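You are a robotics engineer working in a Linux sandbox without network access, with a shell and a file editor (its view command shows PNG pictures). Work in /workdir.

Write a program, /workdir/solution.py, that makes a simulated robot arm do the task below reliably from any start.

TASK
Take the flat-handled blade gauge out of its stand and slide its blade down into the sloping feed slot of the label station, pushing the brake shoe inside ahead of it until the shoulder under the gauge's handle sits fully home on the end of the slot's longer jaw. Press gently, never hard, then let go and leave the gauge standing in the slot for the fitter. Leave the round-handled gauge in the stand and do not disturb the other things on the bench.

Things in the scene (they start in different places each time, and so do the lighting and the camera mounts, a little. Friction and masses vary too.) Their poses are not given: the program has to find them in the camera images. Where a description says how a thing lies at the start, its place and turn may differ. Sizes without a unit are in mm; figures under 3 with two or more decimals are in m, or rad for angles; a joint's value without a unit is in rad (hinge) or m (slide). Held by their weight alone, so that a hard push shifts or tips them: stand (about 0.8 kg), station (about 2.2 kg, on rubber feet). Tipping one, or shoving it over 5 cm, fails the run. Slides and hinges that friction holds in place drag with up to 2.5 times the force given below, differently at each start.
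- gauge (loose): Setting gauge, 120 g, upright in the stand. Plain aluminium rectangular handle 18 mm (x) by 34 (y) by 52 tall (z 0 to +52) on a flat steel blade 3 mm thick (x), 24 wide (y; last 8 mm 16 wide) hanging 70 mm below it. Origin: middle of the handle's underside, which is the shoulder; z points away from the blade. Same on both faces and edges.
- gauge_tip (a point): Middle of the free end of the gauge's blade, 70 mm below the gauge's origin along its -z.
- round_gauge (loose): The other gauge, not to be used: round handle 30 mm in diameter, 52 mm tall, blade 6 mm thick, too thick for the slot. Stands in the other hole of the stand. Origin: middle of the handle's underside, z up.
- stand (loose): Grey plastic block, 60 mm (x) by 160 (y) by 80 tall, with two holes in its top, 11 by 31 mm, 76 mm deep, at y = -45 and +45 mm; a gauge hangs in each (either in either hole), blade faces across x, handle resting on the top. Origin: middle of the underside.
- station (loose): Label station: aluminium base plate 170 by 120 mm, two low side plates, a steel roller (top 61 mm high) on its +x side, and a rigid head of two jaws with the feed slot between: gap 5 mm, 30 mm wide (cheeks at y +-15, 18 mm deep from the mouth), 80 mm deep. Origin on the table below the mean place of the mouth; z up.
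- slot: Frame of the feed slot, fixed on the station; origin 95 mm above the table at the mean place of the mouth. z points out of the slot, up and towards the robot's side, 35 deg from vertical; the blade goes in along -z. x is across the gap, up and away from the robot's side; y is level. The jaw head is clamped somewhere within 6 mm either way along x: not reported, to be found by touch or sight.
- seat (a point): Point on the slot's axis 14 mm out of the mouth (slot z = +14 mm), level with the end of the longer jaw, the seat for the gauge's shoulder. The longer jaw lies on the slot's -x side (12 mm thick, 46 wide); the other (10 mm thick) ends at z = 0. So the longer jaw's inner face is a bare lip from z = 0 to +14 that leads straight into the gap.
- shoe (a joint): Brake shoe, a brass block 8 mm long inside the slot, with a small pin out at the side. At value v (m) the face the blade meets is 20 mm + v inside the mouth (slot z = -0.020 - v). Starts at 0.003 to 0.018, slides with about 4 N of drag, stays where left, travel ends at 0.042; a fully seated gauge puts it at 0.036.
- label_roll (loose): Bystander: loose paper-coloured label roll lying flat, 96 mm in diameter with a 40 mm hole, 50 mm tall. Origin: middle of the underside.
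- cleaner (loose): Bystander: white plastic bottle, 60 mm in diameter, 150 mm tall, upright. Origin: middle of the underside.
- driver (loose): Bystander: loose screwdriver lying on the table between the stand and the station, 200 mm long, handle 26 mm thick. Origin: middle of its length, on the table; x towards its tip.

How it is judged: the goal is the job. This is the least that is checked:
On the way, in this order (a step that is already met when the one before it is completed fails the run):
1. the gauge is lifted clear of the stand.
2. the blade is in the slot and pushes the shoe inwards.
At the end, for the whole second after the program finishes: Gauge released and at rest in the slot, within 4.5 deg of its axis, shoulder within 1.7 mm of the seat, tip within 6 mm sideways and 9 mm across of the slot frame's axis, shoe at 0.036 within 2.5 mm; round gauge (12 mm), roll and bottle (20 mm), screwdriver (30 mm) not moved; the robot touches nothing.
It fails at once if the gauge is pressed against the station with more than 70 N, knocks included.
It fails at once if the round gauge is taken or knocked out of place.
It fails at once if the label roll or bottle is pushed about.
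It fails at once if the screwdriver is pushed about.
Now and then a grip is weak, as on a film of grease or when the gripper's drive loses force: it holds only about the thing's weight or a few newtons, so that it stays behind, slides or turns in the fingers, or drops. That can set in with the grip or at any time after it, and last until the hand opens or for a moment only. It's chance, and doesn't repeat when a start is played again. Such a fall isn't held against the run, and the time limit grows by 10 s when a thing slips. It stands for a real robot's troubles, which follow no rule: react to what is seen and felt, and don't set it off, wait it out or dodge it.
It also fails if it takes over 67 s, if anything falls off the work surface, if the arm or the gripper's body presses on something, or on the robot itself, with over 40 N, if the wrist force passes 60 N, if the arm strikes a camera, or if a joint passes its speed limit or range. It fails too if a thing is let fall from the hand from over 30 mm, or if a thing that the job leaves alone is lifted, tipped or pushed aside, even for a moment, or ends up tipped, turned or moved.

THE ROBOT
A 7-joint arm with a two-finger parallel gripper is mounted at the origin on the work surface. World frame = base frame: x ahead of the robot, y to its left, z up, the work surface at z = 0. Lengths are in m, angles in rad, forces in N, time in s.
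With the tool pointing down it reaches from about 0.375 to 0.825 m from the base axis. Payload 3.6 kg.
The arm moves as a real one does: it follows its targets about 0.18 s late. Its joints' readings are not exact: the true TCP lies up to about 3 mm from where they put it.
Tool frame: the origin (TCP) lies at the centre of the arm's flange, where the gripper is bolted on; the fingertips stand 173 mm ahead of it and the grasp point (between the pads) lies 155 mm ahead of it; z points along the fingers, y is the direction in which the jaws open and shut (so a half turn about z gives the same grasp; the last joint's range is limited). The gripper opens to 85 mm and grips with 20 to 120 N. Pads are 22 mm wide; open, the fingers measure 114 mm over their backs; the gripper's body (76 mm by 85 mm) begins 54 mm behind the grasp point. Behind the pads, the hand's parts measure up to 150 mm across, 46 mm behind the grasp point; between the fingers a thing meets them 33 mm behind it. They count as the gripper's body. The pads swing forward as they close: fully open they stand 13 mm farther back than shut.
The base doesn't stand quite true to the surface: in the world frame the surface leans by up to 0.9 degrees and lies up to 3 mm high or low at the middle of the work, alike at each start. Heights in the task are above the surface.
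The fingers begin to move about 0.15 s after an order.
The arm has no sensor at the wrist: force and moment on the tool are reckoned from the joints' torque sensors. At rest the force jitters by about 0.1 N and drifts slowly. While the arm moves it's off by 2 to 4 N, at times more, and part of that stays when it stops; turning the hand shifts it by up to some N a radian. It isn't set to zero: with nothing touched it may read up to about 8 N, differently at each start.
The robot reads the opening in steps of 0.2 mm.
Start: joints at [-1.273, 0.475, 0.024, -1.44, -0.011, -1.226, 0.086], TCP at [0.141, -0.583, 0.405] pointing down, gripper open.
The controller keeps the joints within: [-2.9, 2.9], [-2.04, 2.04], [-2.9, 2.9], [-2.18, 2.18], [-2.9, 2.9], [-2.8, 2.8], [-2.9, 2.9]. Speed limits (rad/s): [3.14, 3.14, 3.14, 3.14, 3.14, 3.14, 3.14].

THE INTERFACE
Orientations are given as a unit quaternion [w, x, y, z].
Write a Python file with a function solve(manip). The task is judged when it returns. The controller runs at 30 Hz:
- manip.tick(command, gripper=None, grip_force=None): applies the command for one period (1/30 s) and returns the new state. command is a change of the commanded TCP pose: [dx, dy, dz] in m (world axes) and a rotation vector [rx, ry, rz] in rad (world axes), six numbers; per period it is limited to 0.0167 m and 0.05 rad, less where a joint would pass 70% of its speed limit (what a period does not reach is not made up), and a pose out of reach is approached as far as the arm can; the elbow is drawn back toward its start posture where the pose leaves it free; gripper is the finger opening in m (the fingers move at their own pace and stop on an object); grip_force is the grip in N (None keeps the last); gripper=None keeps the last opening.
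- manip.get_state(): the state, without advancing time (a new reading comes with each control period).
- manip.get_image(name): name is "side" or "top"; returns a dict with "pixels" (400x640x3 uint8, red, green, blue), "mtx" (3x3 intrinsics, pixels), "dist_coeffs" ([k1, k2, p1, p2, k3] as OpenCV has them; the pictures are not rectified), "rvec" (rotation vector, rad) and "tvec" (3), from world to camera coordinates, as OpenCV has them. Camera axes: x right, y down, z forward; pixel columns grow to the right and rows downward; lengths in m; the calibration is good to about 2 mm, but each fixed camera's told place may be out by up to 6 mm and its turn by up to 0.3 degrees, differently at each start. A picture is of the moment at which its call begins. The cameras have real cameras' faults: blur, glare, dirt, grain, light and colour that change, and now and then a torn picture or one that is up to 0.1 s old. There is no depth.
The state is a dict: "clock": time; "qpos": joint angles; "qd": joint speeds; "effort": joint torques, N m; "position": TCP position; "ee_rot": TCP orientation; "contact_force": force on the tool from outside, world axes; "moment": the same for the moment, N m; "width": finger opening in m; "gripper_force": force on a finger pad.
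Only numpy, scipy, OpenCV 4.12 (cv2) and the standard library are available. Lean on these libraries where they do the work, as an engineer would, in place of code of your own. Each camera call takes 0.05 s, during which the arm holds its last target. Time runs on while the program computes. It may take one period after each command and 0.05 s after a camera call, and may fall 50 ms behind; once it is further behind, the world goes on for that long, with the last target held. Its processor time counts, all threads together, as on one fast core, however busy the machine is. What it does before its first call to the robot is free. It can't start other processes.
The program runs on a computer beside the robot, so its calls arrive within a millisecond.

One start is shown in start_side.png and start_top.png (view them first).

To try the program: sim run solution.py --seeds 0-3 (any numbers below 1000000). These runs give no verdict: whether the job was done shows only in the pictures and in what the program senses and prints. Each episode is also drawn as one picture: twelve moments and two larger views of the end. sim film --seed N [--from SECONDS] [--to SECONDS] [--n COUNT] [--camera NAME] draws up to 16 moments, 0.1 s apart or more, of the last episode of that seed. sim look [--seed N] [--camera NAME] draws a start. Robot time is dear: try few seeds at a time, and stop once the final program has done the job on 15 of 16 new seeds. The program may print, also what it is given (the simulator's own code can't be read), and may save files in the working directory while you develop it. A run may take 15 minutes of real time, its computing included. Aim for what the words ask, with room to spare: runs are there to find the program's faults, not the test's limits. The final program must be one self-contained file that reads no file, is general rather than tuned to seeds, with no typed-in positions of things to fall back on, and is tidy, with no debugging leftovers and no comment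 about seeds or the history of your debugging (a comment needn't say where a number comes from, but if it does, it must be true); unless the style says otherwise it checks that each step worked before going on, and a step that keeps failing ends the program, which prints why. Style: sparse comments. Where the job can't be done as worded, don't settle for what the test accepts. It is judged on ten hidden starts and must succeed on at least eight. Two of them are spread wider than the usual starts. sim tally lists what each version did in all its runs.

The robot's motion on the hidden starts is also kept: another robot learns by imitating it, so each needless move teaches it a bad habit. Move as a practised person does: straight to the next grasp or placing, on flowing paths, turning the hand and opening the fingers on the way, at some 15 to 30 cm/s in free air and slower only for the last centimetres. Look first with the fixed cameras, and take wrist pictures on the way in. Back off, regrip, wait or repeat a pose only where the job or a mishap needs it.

View /workdir/start_side.png

View /workdir/start_top.png

```bash
cd /workdir; ls -la; sim --help; sim run --help; sim look --help; sim film --help; nproc; python -V
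```

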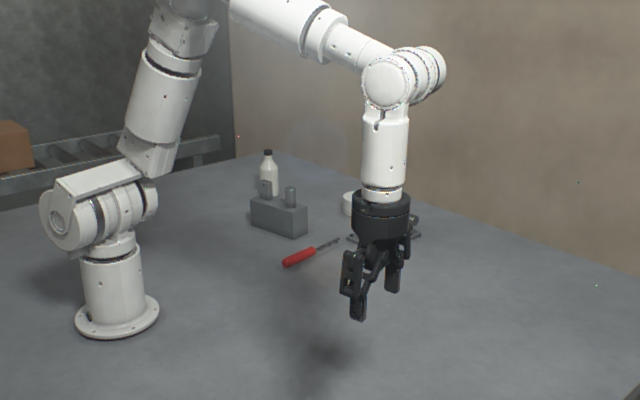

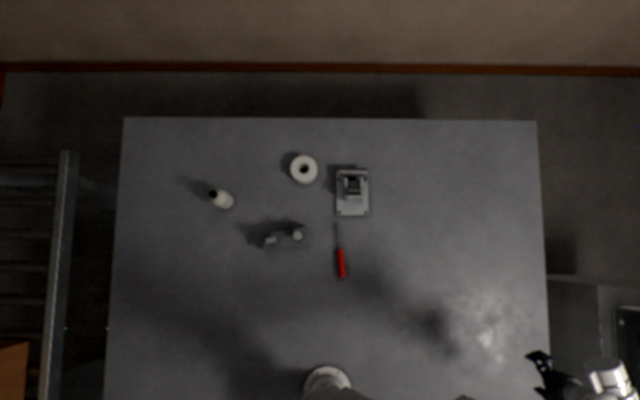

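```text
total 528
drwxr-xr-x  3 agent agent   4096 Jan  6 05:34 .
drwxr-xr-x 23 root  root    4096 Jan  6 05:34 ..
drwxr-xr-x  2 agent agent   4096 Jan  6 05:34 pics
-rw-r--r--  1 agent agent 237363 Jan  1  1970 start_side.png
-rw-r--r--  1 agent agent 289116 Jan  1  1970 start_top.png
usage: sim [-h] {run,look,film,tally} ...

positional arguments:
  {run,look,film,tally}

options:
  -h, --help            show this help message and exit
usage: sim run [-h] [--seeds SEEDS] [--film] program

positional arguments:
  program

options:
  -h, --help     show this help message and exit
  --seeds SEEDS
  --film
usage: sim look [-h] [--seed SEED] [--camera CAMERA]

options:
  -h, --help       show this help message and exit
  --seed SEED
  --camera CAMERA
usage: sim film [-h] [--seed SEED] [--from START] [--to STOP] [--n N]
                [--camera CAMERA]

options:
  -h, --help       show this help message and exit
  --seed SEED
  --from START
  --to STOP
  --n N
  --camera CAMERA
4
Python 3.13.15
```

```bash
cd /workdir; mkdir -p d; cat > cap.py <<'E'
import numpy as np, pickle, os, glob, time
def solve(m):
    s=m.get_state(); print(s)
    out={'s':s}
    for n in ('top','side'):
        out[n]=[m.get_image(n) for _ in range(4)]
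        print({k:v for k,v in out[n][0].items() if k!='pixels'})
    k=len(glob.glob('/workdir/d/cap*.pkl'))
    pickle.dump(out,open('/workdir/d/cap%d_%d.pkl'%(k,os.getpid()),'wb'))
    print(os.getcwd())
E
sim run cap.py --seeds 0-1; ls d pics; sim tally; python -c "import matplotlib, PIL"; pip list 2>/dev/null
```

```text
seed 0: ran (1.7 s)
  peaks (forces smoothed over 0.04 s; joint_speed as a share of its limit): {'wrist_N': 0.26, 'joint_speed': 0.0}
  printed:
    {'clock': 0.0, 'qpos': array([-1.27703486,  0.47555071,  0.02656437, -1.44041943, -0.00810541,
           -1.22487354,  0.08426372]), 'qd': array([-2.08298115e-04, -1.08314404e-03, -7.03829990e-04,  1.35772550e-04,
            8.07990647e-04,  2.45938868e-03, -7.59496620e-05]), 'effort': array([ -0.93775082, -49.41231029,  -3.27167222,  19.92111199,
            -1.84725378,   0.25124303,   0.06612432]), 'position': array([ 0.14041437, -0.58357952,  0.40427151]), 'ee_rot': array([-0.00163945,  0.78551421, -0.6188393 ,  0.00163058]), 'contact_force': array([ 1.77540901,  1.12450075, -1.73759591]), 'moment': array([ 0.19398904, -0.2212946 ,  0.05484931]), 'gripper_force': 0.0, 'width': 0.08543999999999999}
    {'mtx': array([[337.14285714,   0.        , 324.35714286],
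           [  0.        , 337.14285714, 218.07142857],
           [  0.        ,   0.        ,   1.        ]]), 'dist_coeffs': array([-0.015,  0.   ,  0.   ,  0.   ,  0.   ]), 'rvec': array([ 2.16246629, -2.1780627 ,  0.1138331 ]), 'tvec': array([-0.00457908,  0.60369709,  1.17175695])}
    {'mtx': array([[590. ,   0. , 324.4],
           [  0. , 590. , 206.8],
           [  0. ,   0. ,   1. ]]), 'dist_coeffs': array([0., 0., 0., 0., 0.]), 'rvec': array([ 1.84680865, -0.7112669 ,  0.48152278]), 'tvec': array([-0.45059682,  0.2287275 ,  1.23647037])}
    /workdir
seed 1: ran (1.7 s)
  peaks (forces smoothed over 0.04 s; joint_speed as a share of its limit): {'wrist_N': 0.26, 'joint_speed': 0.0}
  printed:
    {'clock': 0.0, 'qpos': array([-1.27703218,  0.47555317,  0.02656064, -1.4404221 , -0.00810465,
           -1.22486645,  0.08425842]), 'qd': array([-8.06729261e-06, -5.74629441e-04,  1.90856997e-03,  1.32032827e-03,
            9.79870134e-04,  1.42003439e-03,  3.16339015e-04]), 'effort': array([ 9.91483395e-01, -4.89800945e+01, -1.78585359e+00,  1.84976186e+01,
           -1.02671643e+00, -3.05548272e-01, -1.64051212e-02]), 'position': array([ 0.14041449, -0.58357989,  0.40426918]), 'ee_rot': array([-0.00163853,  0.78551557, -0.61883757,  0.00163113]), 'contact_force': array([-0.46461488, -2.70321472, -0.49207388]), 'moment': array([-0.02459172,  0.00145479, -0.02259784]), 'gripper_force': 0.0, 'width': 0.08543999999999999}
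    {'mtx': array([[337.14285714,   0.        , 324.35714286],
           [  0.        , 337.14285714, 218.07142857],
           [  0.        ,   0.        ,   1.        ]]), 'dist_coeffs': array([-0.015,  0.   ,  0.   ,  0.   ,  0.   ]), 'rvec': array([ 2.14136038, -2.1851387 ,  0.11887008]), 'tvec': array([0.01805059, 0.59952718, 1.1892004 ])}
    {'mtx': array([[590. ,   0. , 324.4],
           [  0. , 590. , 206.8],
           [  0. ,   0. ,   1. ]]), 'dist_coeffs': array([0., 0., 0., 0., 0.]), 'rvec': array([ 1.84026759, -0.74741429,  0.45541063]), 'tvec': array([-0.43220163,  0.24921086,  1.23442477])}
    /workdir
2 run
d:
cap0_861.pkl
cap1_862.pkl

pics:
version 1, cap.py: 2 runs, on seeds 0-1; peak wrist force 0 N, highest fall 0 mm, largest shift of a thing to be left alone 0 mm
The program as it stands hasn't run.
Traceback (most recent call last):
  File "<string>", line 1, in <module>
    import matplotlib, PIL
ModuleNotFoundError: No module named 'matplotlib'
```

```bash
cd /workdir; sim look --seed 2; sim look --seed 3 --camera top;  sim look --seed 3 --camera foo; ls pics; python -c "import cv2,scipy,numpy;print(cv2.__version__,scipy.__version__,numpy.__version__)"; cat > v.py <<'E'
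import pickle,glob,cv2,numpy as np
for i,f in enumerate(sorted(glob.glob('d/cap*.pkl'))):
    o=pickle.load(open(f,'rb'))
    for n in('top','side'):
        R=cv2.Rodrigues(o[n][0]['rvec'])[0]; print(n,-R.T@o[n][0]['tvec'],R[2])
    t=np.mean([x['pixels'] for x in o['top']],0).astype(np.uint8)[120:290,180:440,::-1]
    s=np.mean([x['pixels'] for x in o['side']],0).astype(np.uint8)[120:290,200:460,::-1]
    cv2.imwrite(f'd/z{i}.png',cv2.resize(np.vstack([t,s]),None,fx=4,fy=4,interpolation=cv2.INTER_CUBIC))
E
python v.py
```

```text
picture: /workdir/pics/look_1.png
picture: /workdir/pics/look_2.png
look_1.png
look_2.png
4.12.0 1.16.1 2.3.5
top [ 0.48110327 -0.0052078   1.22719111] [ 0.10189973 -0.00308457 -0.99478989]
side [-0.37878211 -1.09327288  0.66745133] [ 0.6226563   0.69040315 -0.36829691]
top [0.46389433 0.00537096 1.24849087] [ 1.11133437e-01  4.45246901e-04 -9.93805394e-01]
side [-0.37901316 -1.07893974  0.68187014] [ 0.62018291  0.68749964 -0.37777956]
refused: cameras: side, top
```

View /workdir/pics/look_1.png

View /workdir/pics/look_2.png

View /workdir/d/z0.png

View /workdir/d/z1.png

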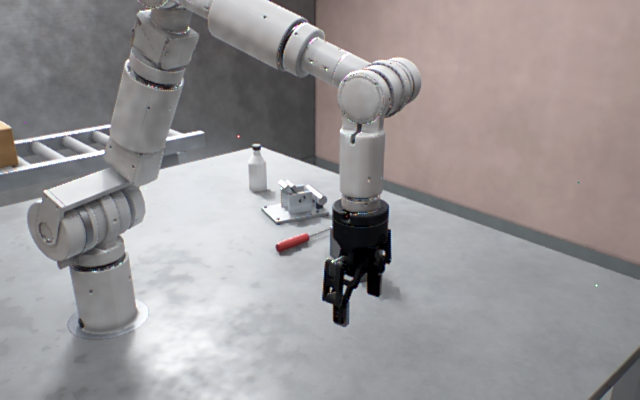

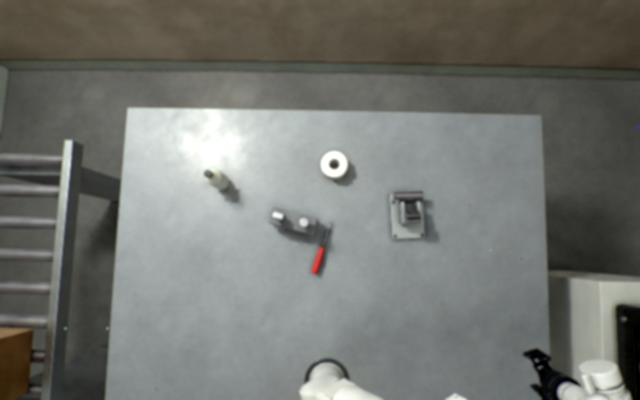

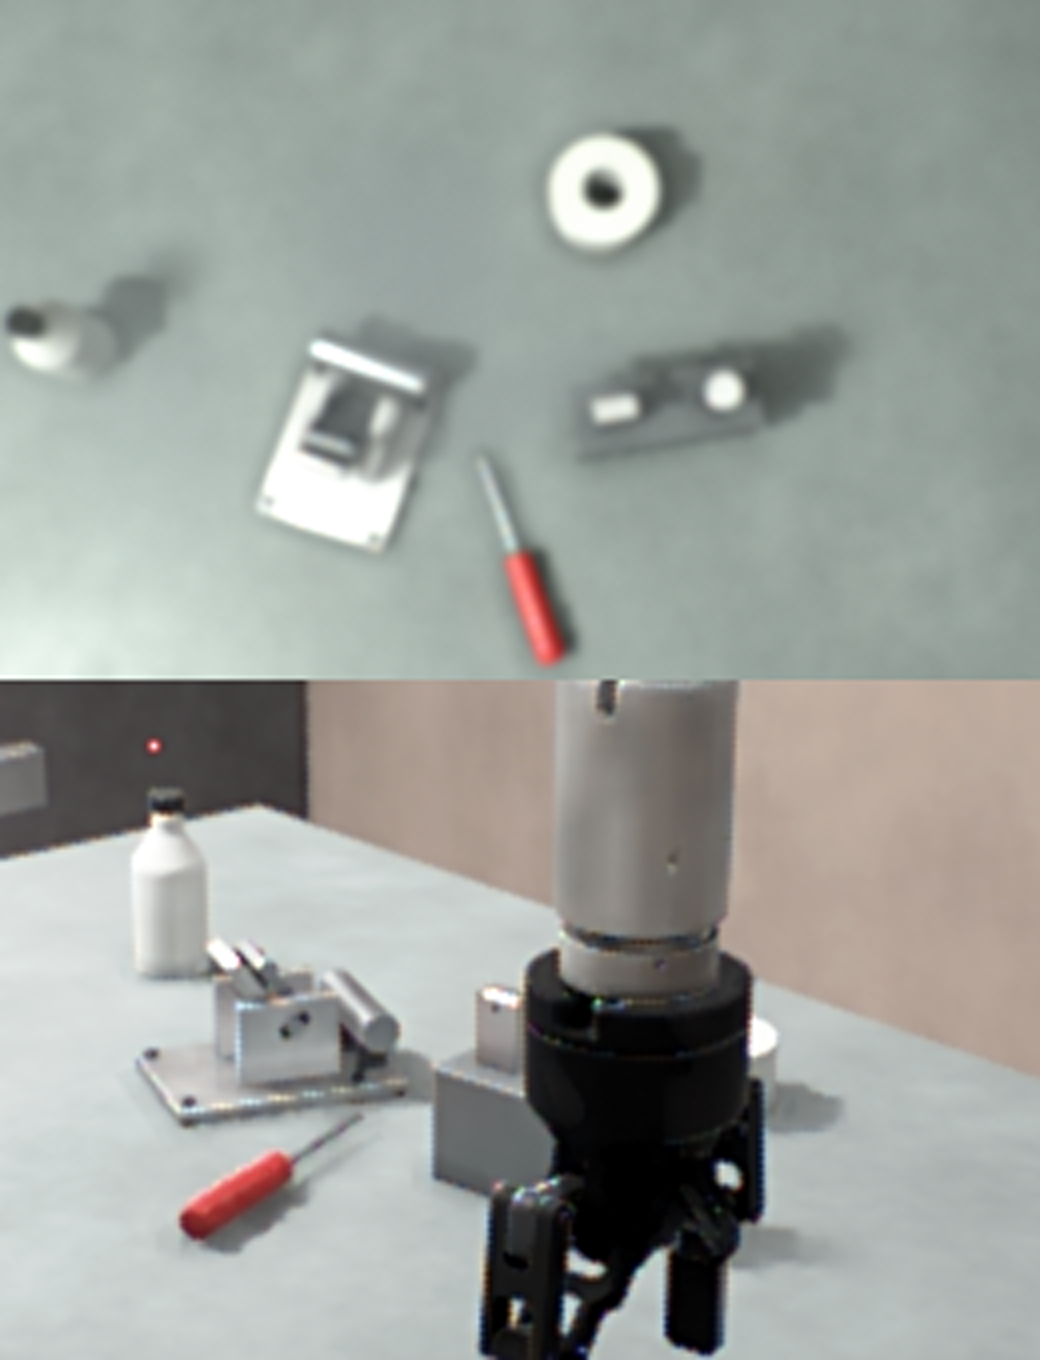

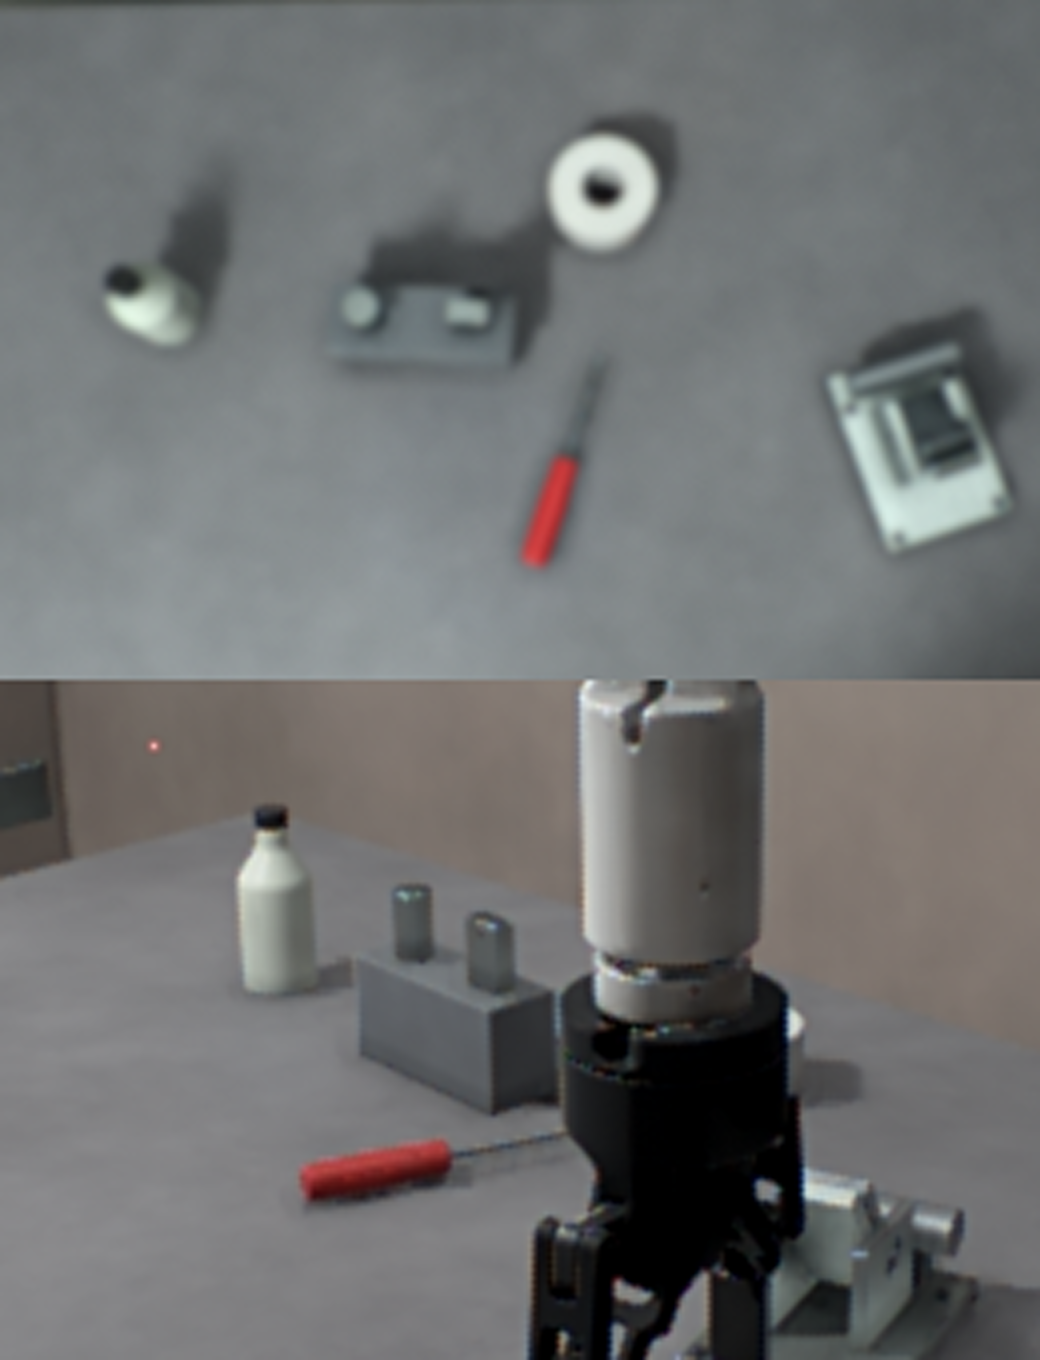

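```bash
cd /workdir; rm d/cap*; cat > cap.py <<'E'
import numpy as np, pickle, os, glob, time
from scipy.spatial.transform import Rotation as Rot
def solve(m):
    s=m.get_state()
    out={'im':[],'log':[]}
    def shot(n,tag):
        st=m.get_state(); out['im'].append((n,tag,st,m.get_image(n)))
    for n in ('top','side','top','top'): shot(n,'start')
    p0=s['position'].copy(); R0=Rot.from_quat(s['ee_rot'],scalar_first=True)
    p1=np.array([.5,-.05,.38]); R1=Rot.from_matrix([[0,-1,0],[-1,0,0],[0,0,-1]])
    rv=(R1*R0.inv()).as_rotvec(); N=75; a0=0
    for i in range(1,N+16):
        t=min(i/N,1); a=t**3*(10-15*t+6*t*t)
        s=m.tick(np.r_[(p1-p0)*(a-a0),rv*(a-a0)],gripper=.05); a0=a
        out['log'].append((p0+(p1-p0)*a,s))
        if i in(35,45,55): shot('top','move')
        if i in(40,60): shot('side','move')
    for n in ('side','top','side'): shot(n,'end')
    k=len(glob.glob('/workdir/d/cap*.pkl'))
    pickle.dump(out,open('/workdir/d/cap_%.0f.pkl'%(1e6*abs(out['im'][0][3]['tvec'][1])),'wb'))
    print('%.0f'%(1e6*abs(out['im'][0][3]['tvec'][1])),s['qpos'])
E
sim run cap.py --seeds 0-5 --film; ls pics
```

```text
seed 0: ran (4.9 s)
  peaks (forces smoothed over 0.04 s; joint_speed as a share of its limit): {'wrist_N': 2.57, 'joint_speed': 0.38}
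  printed:
    603697 [-0.12629397  0.295423    0.14966161 -1.77707838 -0.04899073 -1.07728793
      1.61168741]
seed 1: ran (4.9 s)
  peaks (forces smoothed over 0.04 s; joint_speed as a share of its limit): {'wrist_N': 2.57, 'joint_speed': 0.38}
  printed:
    599527 [-0.12629045  0.29542078  0.14966507 -1.77707453 -0.04898512 -1.07729277
      1.61169081]
seed 2: ran (4.9 s)
  peaks (forces smoothed over 0.04 s; joint_speed as a share of its limit): {'wrist_N': 2.57, 'joint_speed': 0.38}
  printed:
    606159 [-0.12629639  0.29541696  0.14966277 -1.77708182 -0.04898136 -1.07728789
      1.61169339]
seed 3: ran (4.9 s)
  peaks (forces smoothed over 0.04 s; joint_speed as a share of its limit): {'wrist_N': 2.57, 'joint_speed': 0.38}
  printed:
    583008 [-0.12629907  0.29542222  0.14966206 -1.77707775 -0.0489893  -1.07729597
      1.61168597]
seed 4: ran (4.9 s)
  peaks (forces smoothed over 0.04 s; joint_speed as a share of its limit): {'wrist_N': 2.57, 'joint_speed': 0.38}
  printed:
    604496 [-0.12629453  0.2954203   0.14965775 -1.77707416 -0.04898597 -1.07729336
      1.61169398]
seed 5: ran (4.9 s)
  peaks (forces smoothed over 0.04 s; joint_speed as a share of its limit): {'wrist_N': 2.57, 'joint_speed': 0.38}
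  printed:
    592040 [-0.12629441  0.29542302  0.14965995 -1.7770783  -0.04899324 -1.07729252
      1.61169332]
seed 0 drawn, picture: /workdir/pics/film_8_0.png
seed 1 drawn, picture: /workdir/pics/film_8_1.png
seed 2 drawn, picture: /workdir/pics/film_8_2.png
seed 3 drawn, picture: /workdir/pics/film_8_3.png
seed 4 drawn, picture: /workdir/pics/film_8_4.png
seed 5 drawn, picture: /workdir/pics/film_8_5.png
6 run
film_8_0.png
film_8_1.png
film_8_2.png
film_8_3.png
film_8_4.png
film_8_5.png
look_1.png
look_2.png
```

View /workdir/pics/film_8_0.png

```bash
cd /workdir; i=0; for k in 603697 599527 606159 583008 604496 592040; do mv d/cap_$k.pkl d/c$i.pkl; i=$((i+1)); done; cat > v.py <<'E'
import pickle,glob,cv2,numpy as np
o=pickle.load(open('d/c0.pkl','rb'))
ims=[x[3]['pixels'][...,::-1] for x in o['im']]
print([(x[0],x[1],x[2]['clock']) for x in o['im']])
cv2.imwrite('d/a.png',np.vstack([np.hstack([ims[i] for i in r]) for r in((4,6,7),(10,8,9))]))
for c,s in o['log'][::3]: print(round(s['clock'],3),np.round(1e3*(s['position']-c),1),s['contact_force'].round(1),s['moment'].round(2),round(s['width'],4))
T=[]
for i in range(6):
    o=pickle.load(open(f'd/c{i}.pkl','rb'))
    T.append(cv2.resize(o['im'][-1][3]['pixels'][110:300,220:480,::-1],None,fx=3,fy=3,interpolation=cv2.INTER_CUBIC))
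cv2.imwrite('d/b.png',np.vstack([np.hstack(T[i:i+2]) for i in(0,2,4)]))
E
python v.py
```

View /workdir/d/a.png

View /workdir/d/b.png

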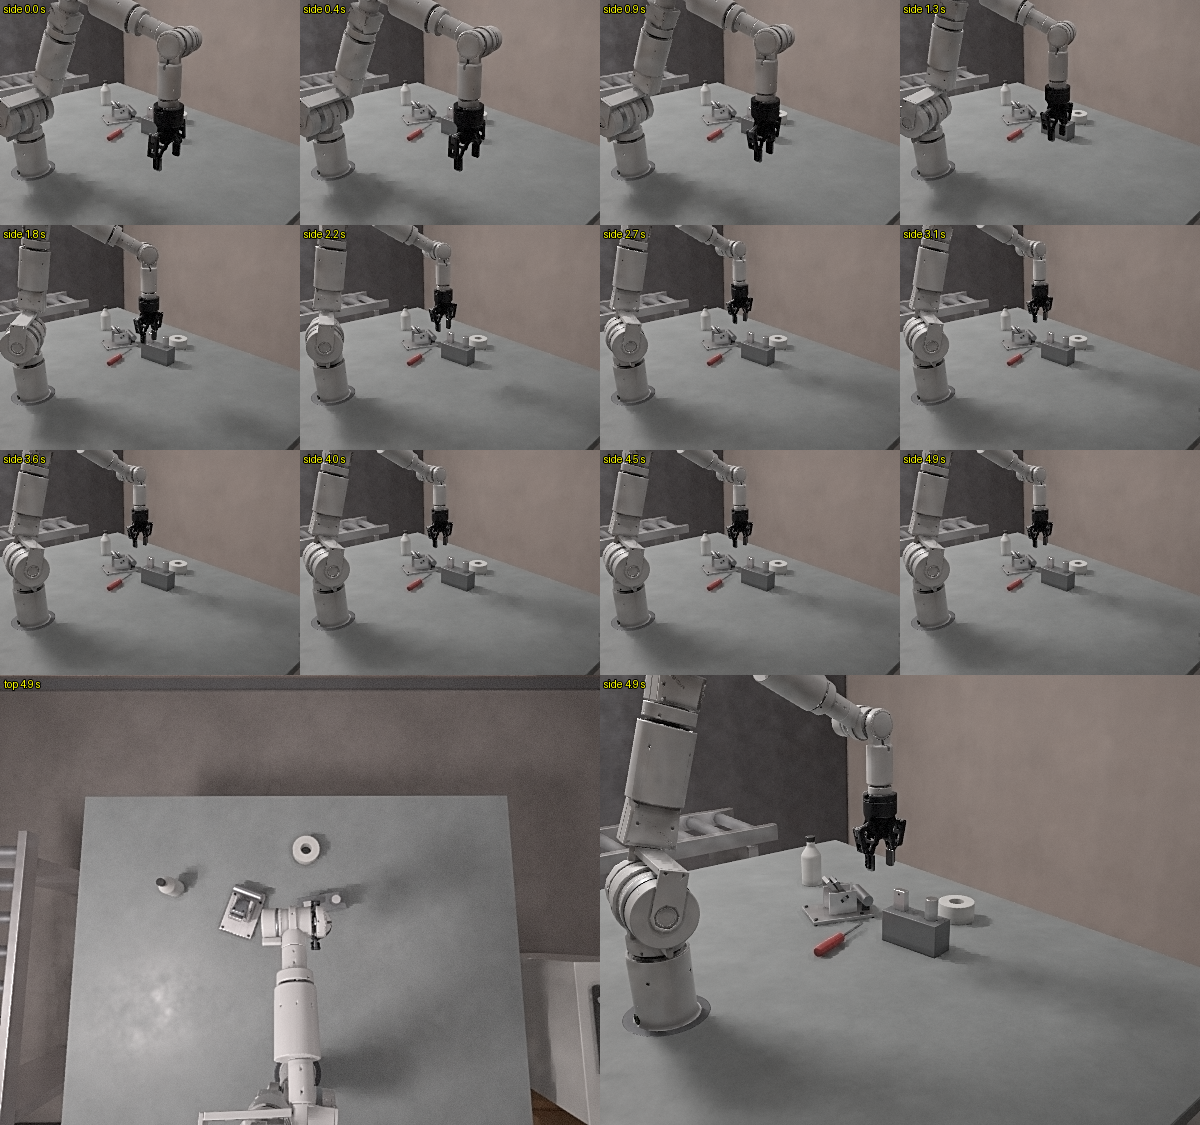

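```text
[('top', 'start', 0.0), ('side', 'start', 0.05), ('top', 'start', 0.1), ('top', 'start', 0.15), ('top', 'move', 1.3667), ('side', 'move', 1.5833), ('top', 'move', 1.8), ('top', 'move', 2.1833), ('side', 'move', 2.4), ('side', 'end', 3.45), ('top', 'end', 3.5), ('side', 'end', 3.55)]
0.233 [-0.1 -0.   0.1] [ 1.   0.6 -2. ] [ 0.12 -0.1   0.04] 0.0854
0.333 [-0.5 -0.8  0.1] [ 0.8 -0.1 -1.9] [-0.04 -0.09 -0.01] 0.0854
0.433 [-2.5 -3.7  0.6] [ 0.9 -0.2 -2.4] [-0.02 -0.07 -0.01] 0.0755
0.533 [-5.7 -9.2  2.1] [ 1.1 -0.7 -2.9] [ 0.03 -0.06  0.03] 0.0614
0.633 [-10.  -15.3   2.1] [ 1.3  0.3 -2.3] [ 0.11 -0.17  0.03] 0.0502
0.733 [-14.9 -22.4   2. ] [ 2.4  2.2 -4. ] [ 0.42 -0.3   0.13] 0.05
0.833 [-20.1 -30.4   2.3] [-0.4  1.4  0. ] [0.29 0.02 0.09] 0.05
0.933 [-25.3 -38.7   2.8] [ 0.   0.2 -3.2] [0.09 0.07 0.04] 0.05
1.033 [-30.2 -46.7   3.3] [ 0.1  1.2 -1.8] [0.26 0.02 0.07] 0.05
1.133 [-34.6 -54.    3.8] [ 0.4  1.7 -3.7] [0.34 0.08 0.1 ] 0.05
1.233 [-38.6 -60.2   4.2] [ 0.5 -0.2 -3.4] [0.04 0.01 0.02] 0.05
1.333 [-41.8 -65.1   4.6] [ 0.4  0.7 -2.3] [ 0.16 -0.01  0.04] 0.05
1.483 [-30.6 -50.1   4.2] [ 1.8  3.3 -3.4] [ 0.3  -0.03  0.03] 0.05
1.583 [-40.  -62.3   4.5] [ 3.   1.6 -2.8] [ 0.28 -0.38  0.09] 0.05
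1.733 [-33.1 -52.5   4. ] [ 5.   4.4 -3.7] [ 0.46 -0.5   0.08] 0.05
1.883 [-30.4 -47.1   3.6] [ 1.1  0.6 -3.3] [ 0.18 -0.05  0.06] 0.05
1.983 [-34.3 -52.3   4.1] [ 2.3  1.2 -4. ] [ 0.28 -0.22  0.08] 0.05
2.083 [-36.9 -53.7   4.8] [ 1.1  1.1 -2.8] [ 0.27 -0.09  0.09] 0.05
2.183 [-35.4 -50.    4.4] [ 1.4  1.  -1.4] [ 0.17 -0.21  0.05] 0.05
2.333 [-23.4 -30.6   3.9] [ 1.9  1.4 -4.2] [ 0.22 -0.09  0.06] 0.05
2.483 [-17.1 -20.6   3.3] [ 2.1 -0.  -4.9] [ 0.07 -0.13  0.02] 0.05
2.583 [-15.8 -17.8   3.3] [ 3.2  1.8 -2.5] [ 0.35 -0.41  0.14] 0.05
2.683 [-13.  -13.4   3.1] [ 1.   0.1 -3.5] [ 0.09 -0.01  0.02] 0.05
2.783 [-8.7 -7.2  2.7] [ 1.5  2.1 -3.5] [ 0.38 -0.06  0.1 ] 0.05
2.883 [-4.4 -2.2  1.9] [ 2.5  1.5 -2.7] [ 0.26 -0.3   0.09] 0.05
2.983 [-1.7 -0.2  1.2] [ 2.3  2.5 -2.5] [ 0.43 -0.27  0.12] 0.05
3.083 [-0.5  0.1  0.8] [ 4.1  1.8 -3.7] [ 0.4  -0.53  0.15] 0.05
3.183 [-0.   0.1  0.6] [ 3.3  0.7 -3.6] [ 0.19 -0.42  0.08] 0.05
3.283 [0.2 0.  0.5] [ 2.9  1.  -2.6] [ 0.21 -0.42  0.1 ] 0.05
3.383 [0.2 0.  0.4] [ 2.7  0.8 -2.8] [ 0.18 -0.37  0.07] 0.05
```

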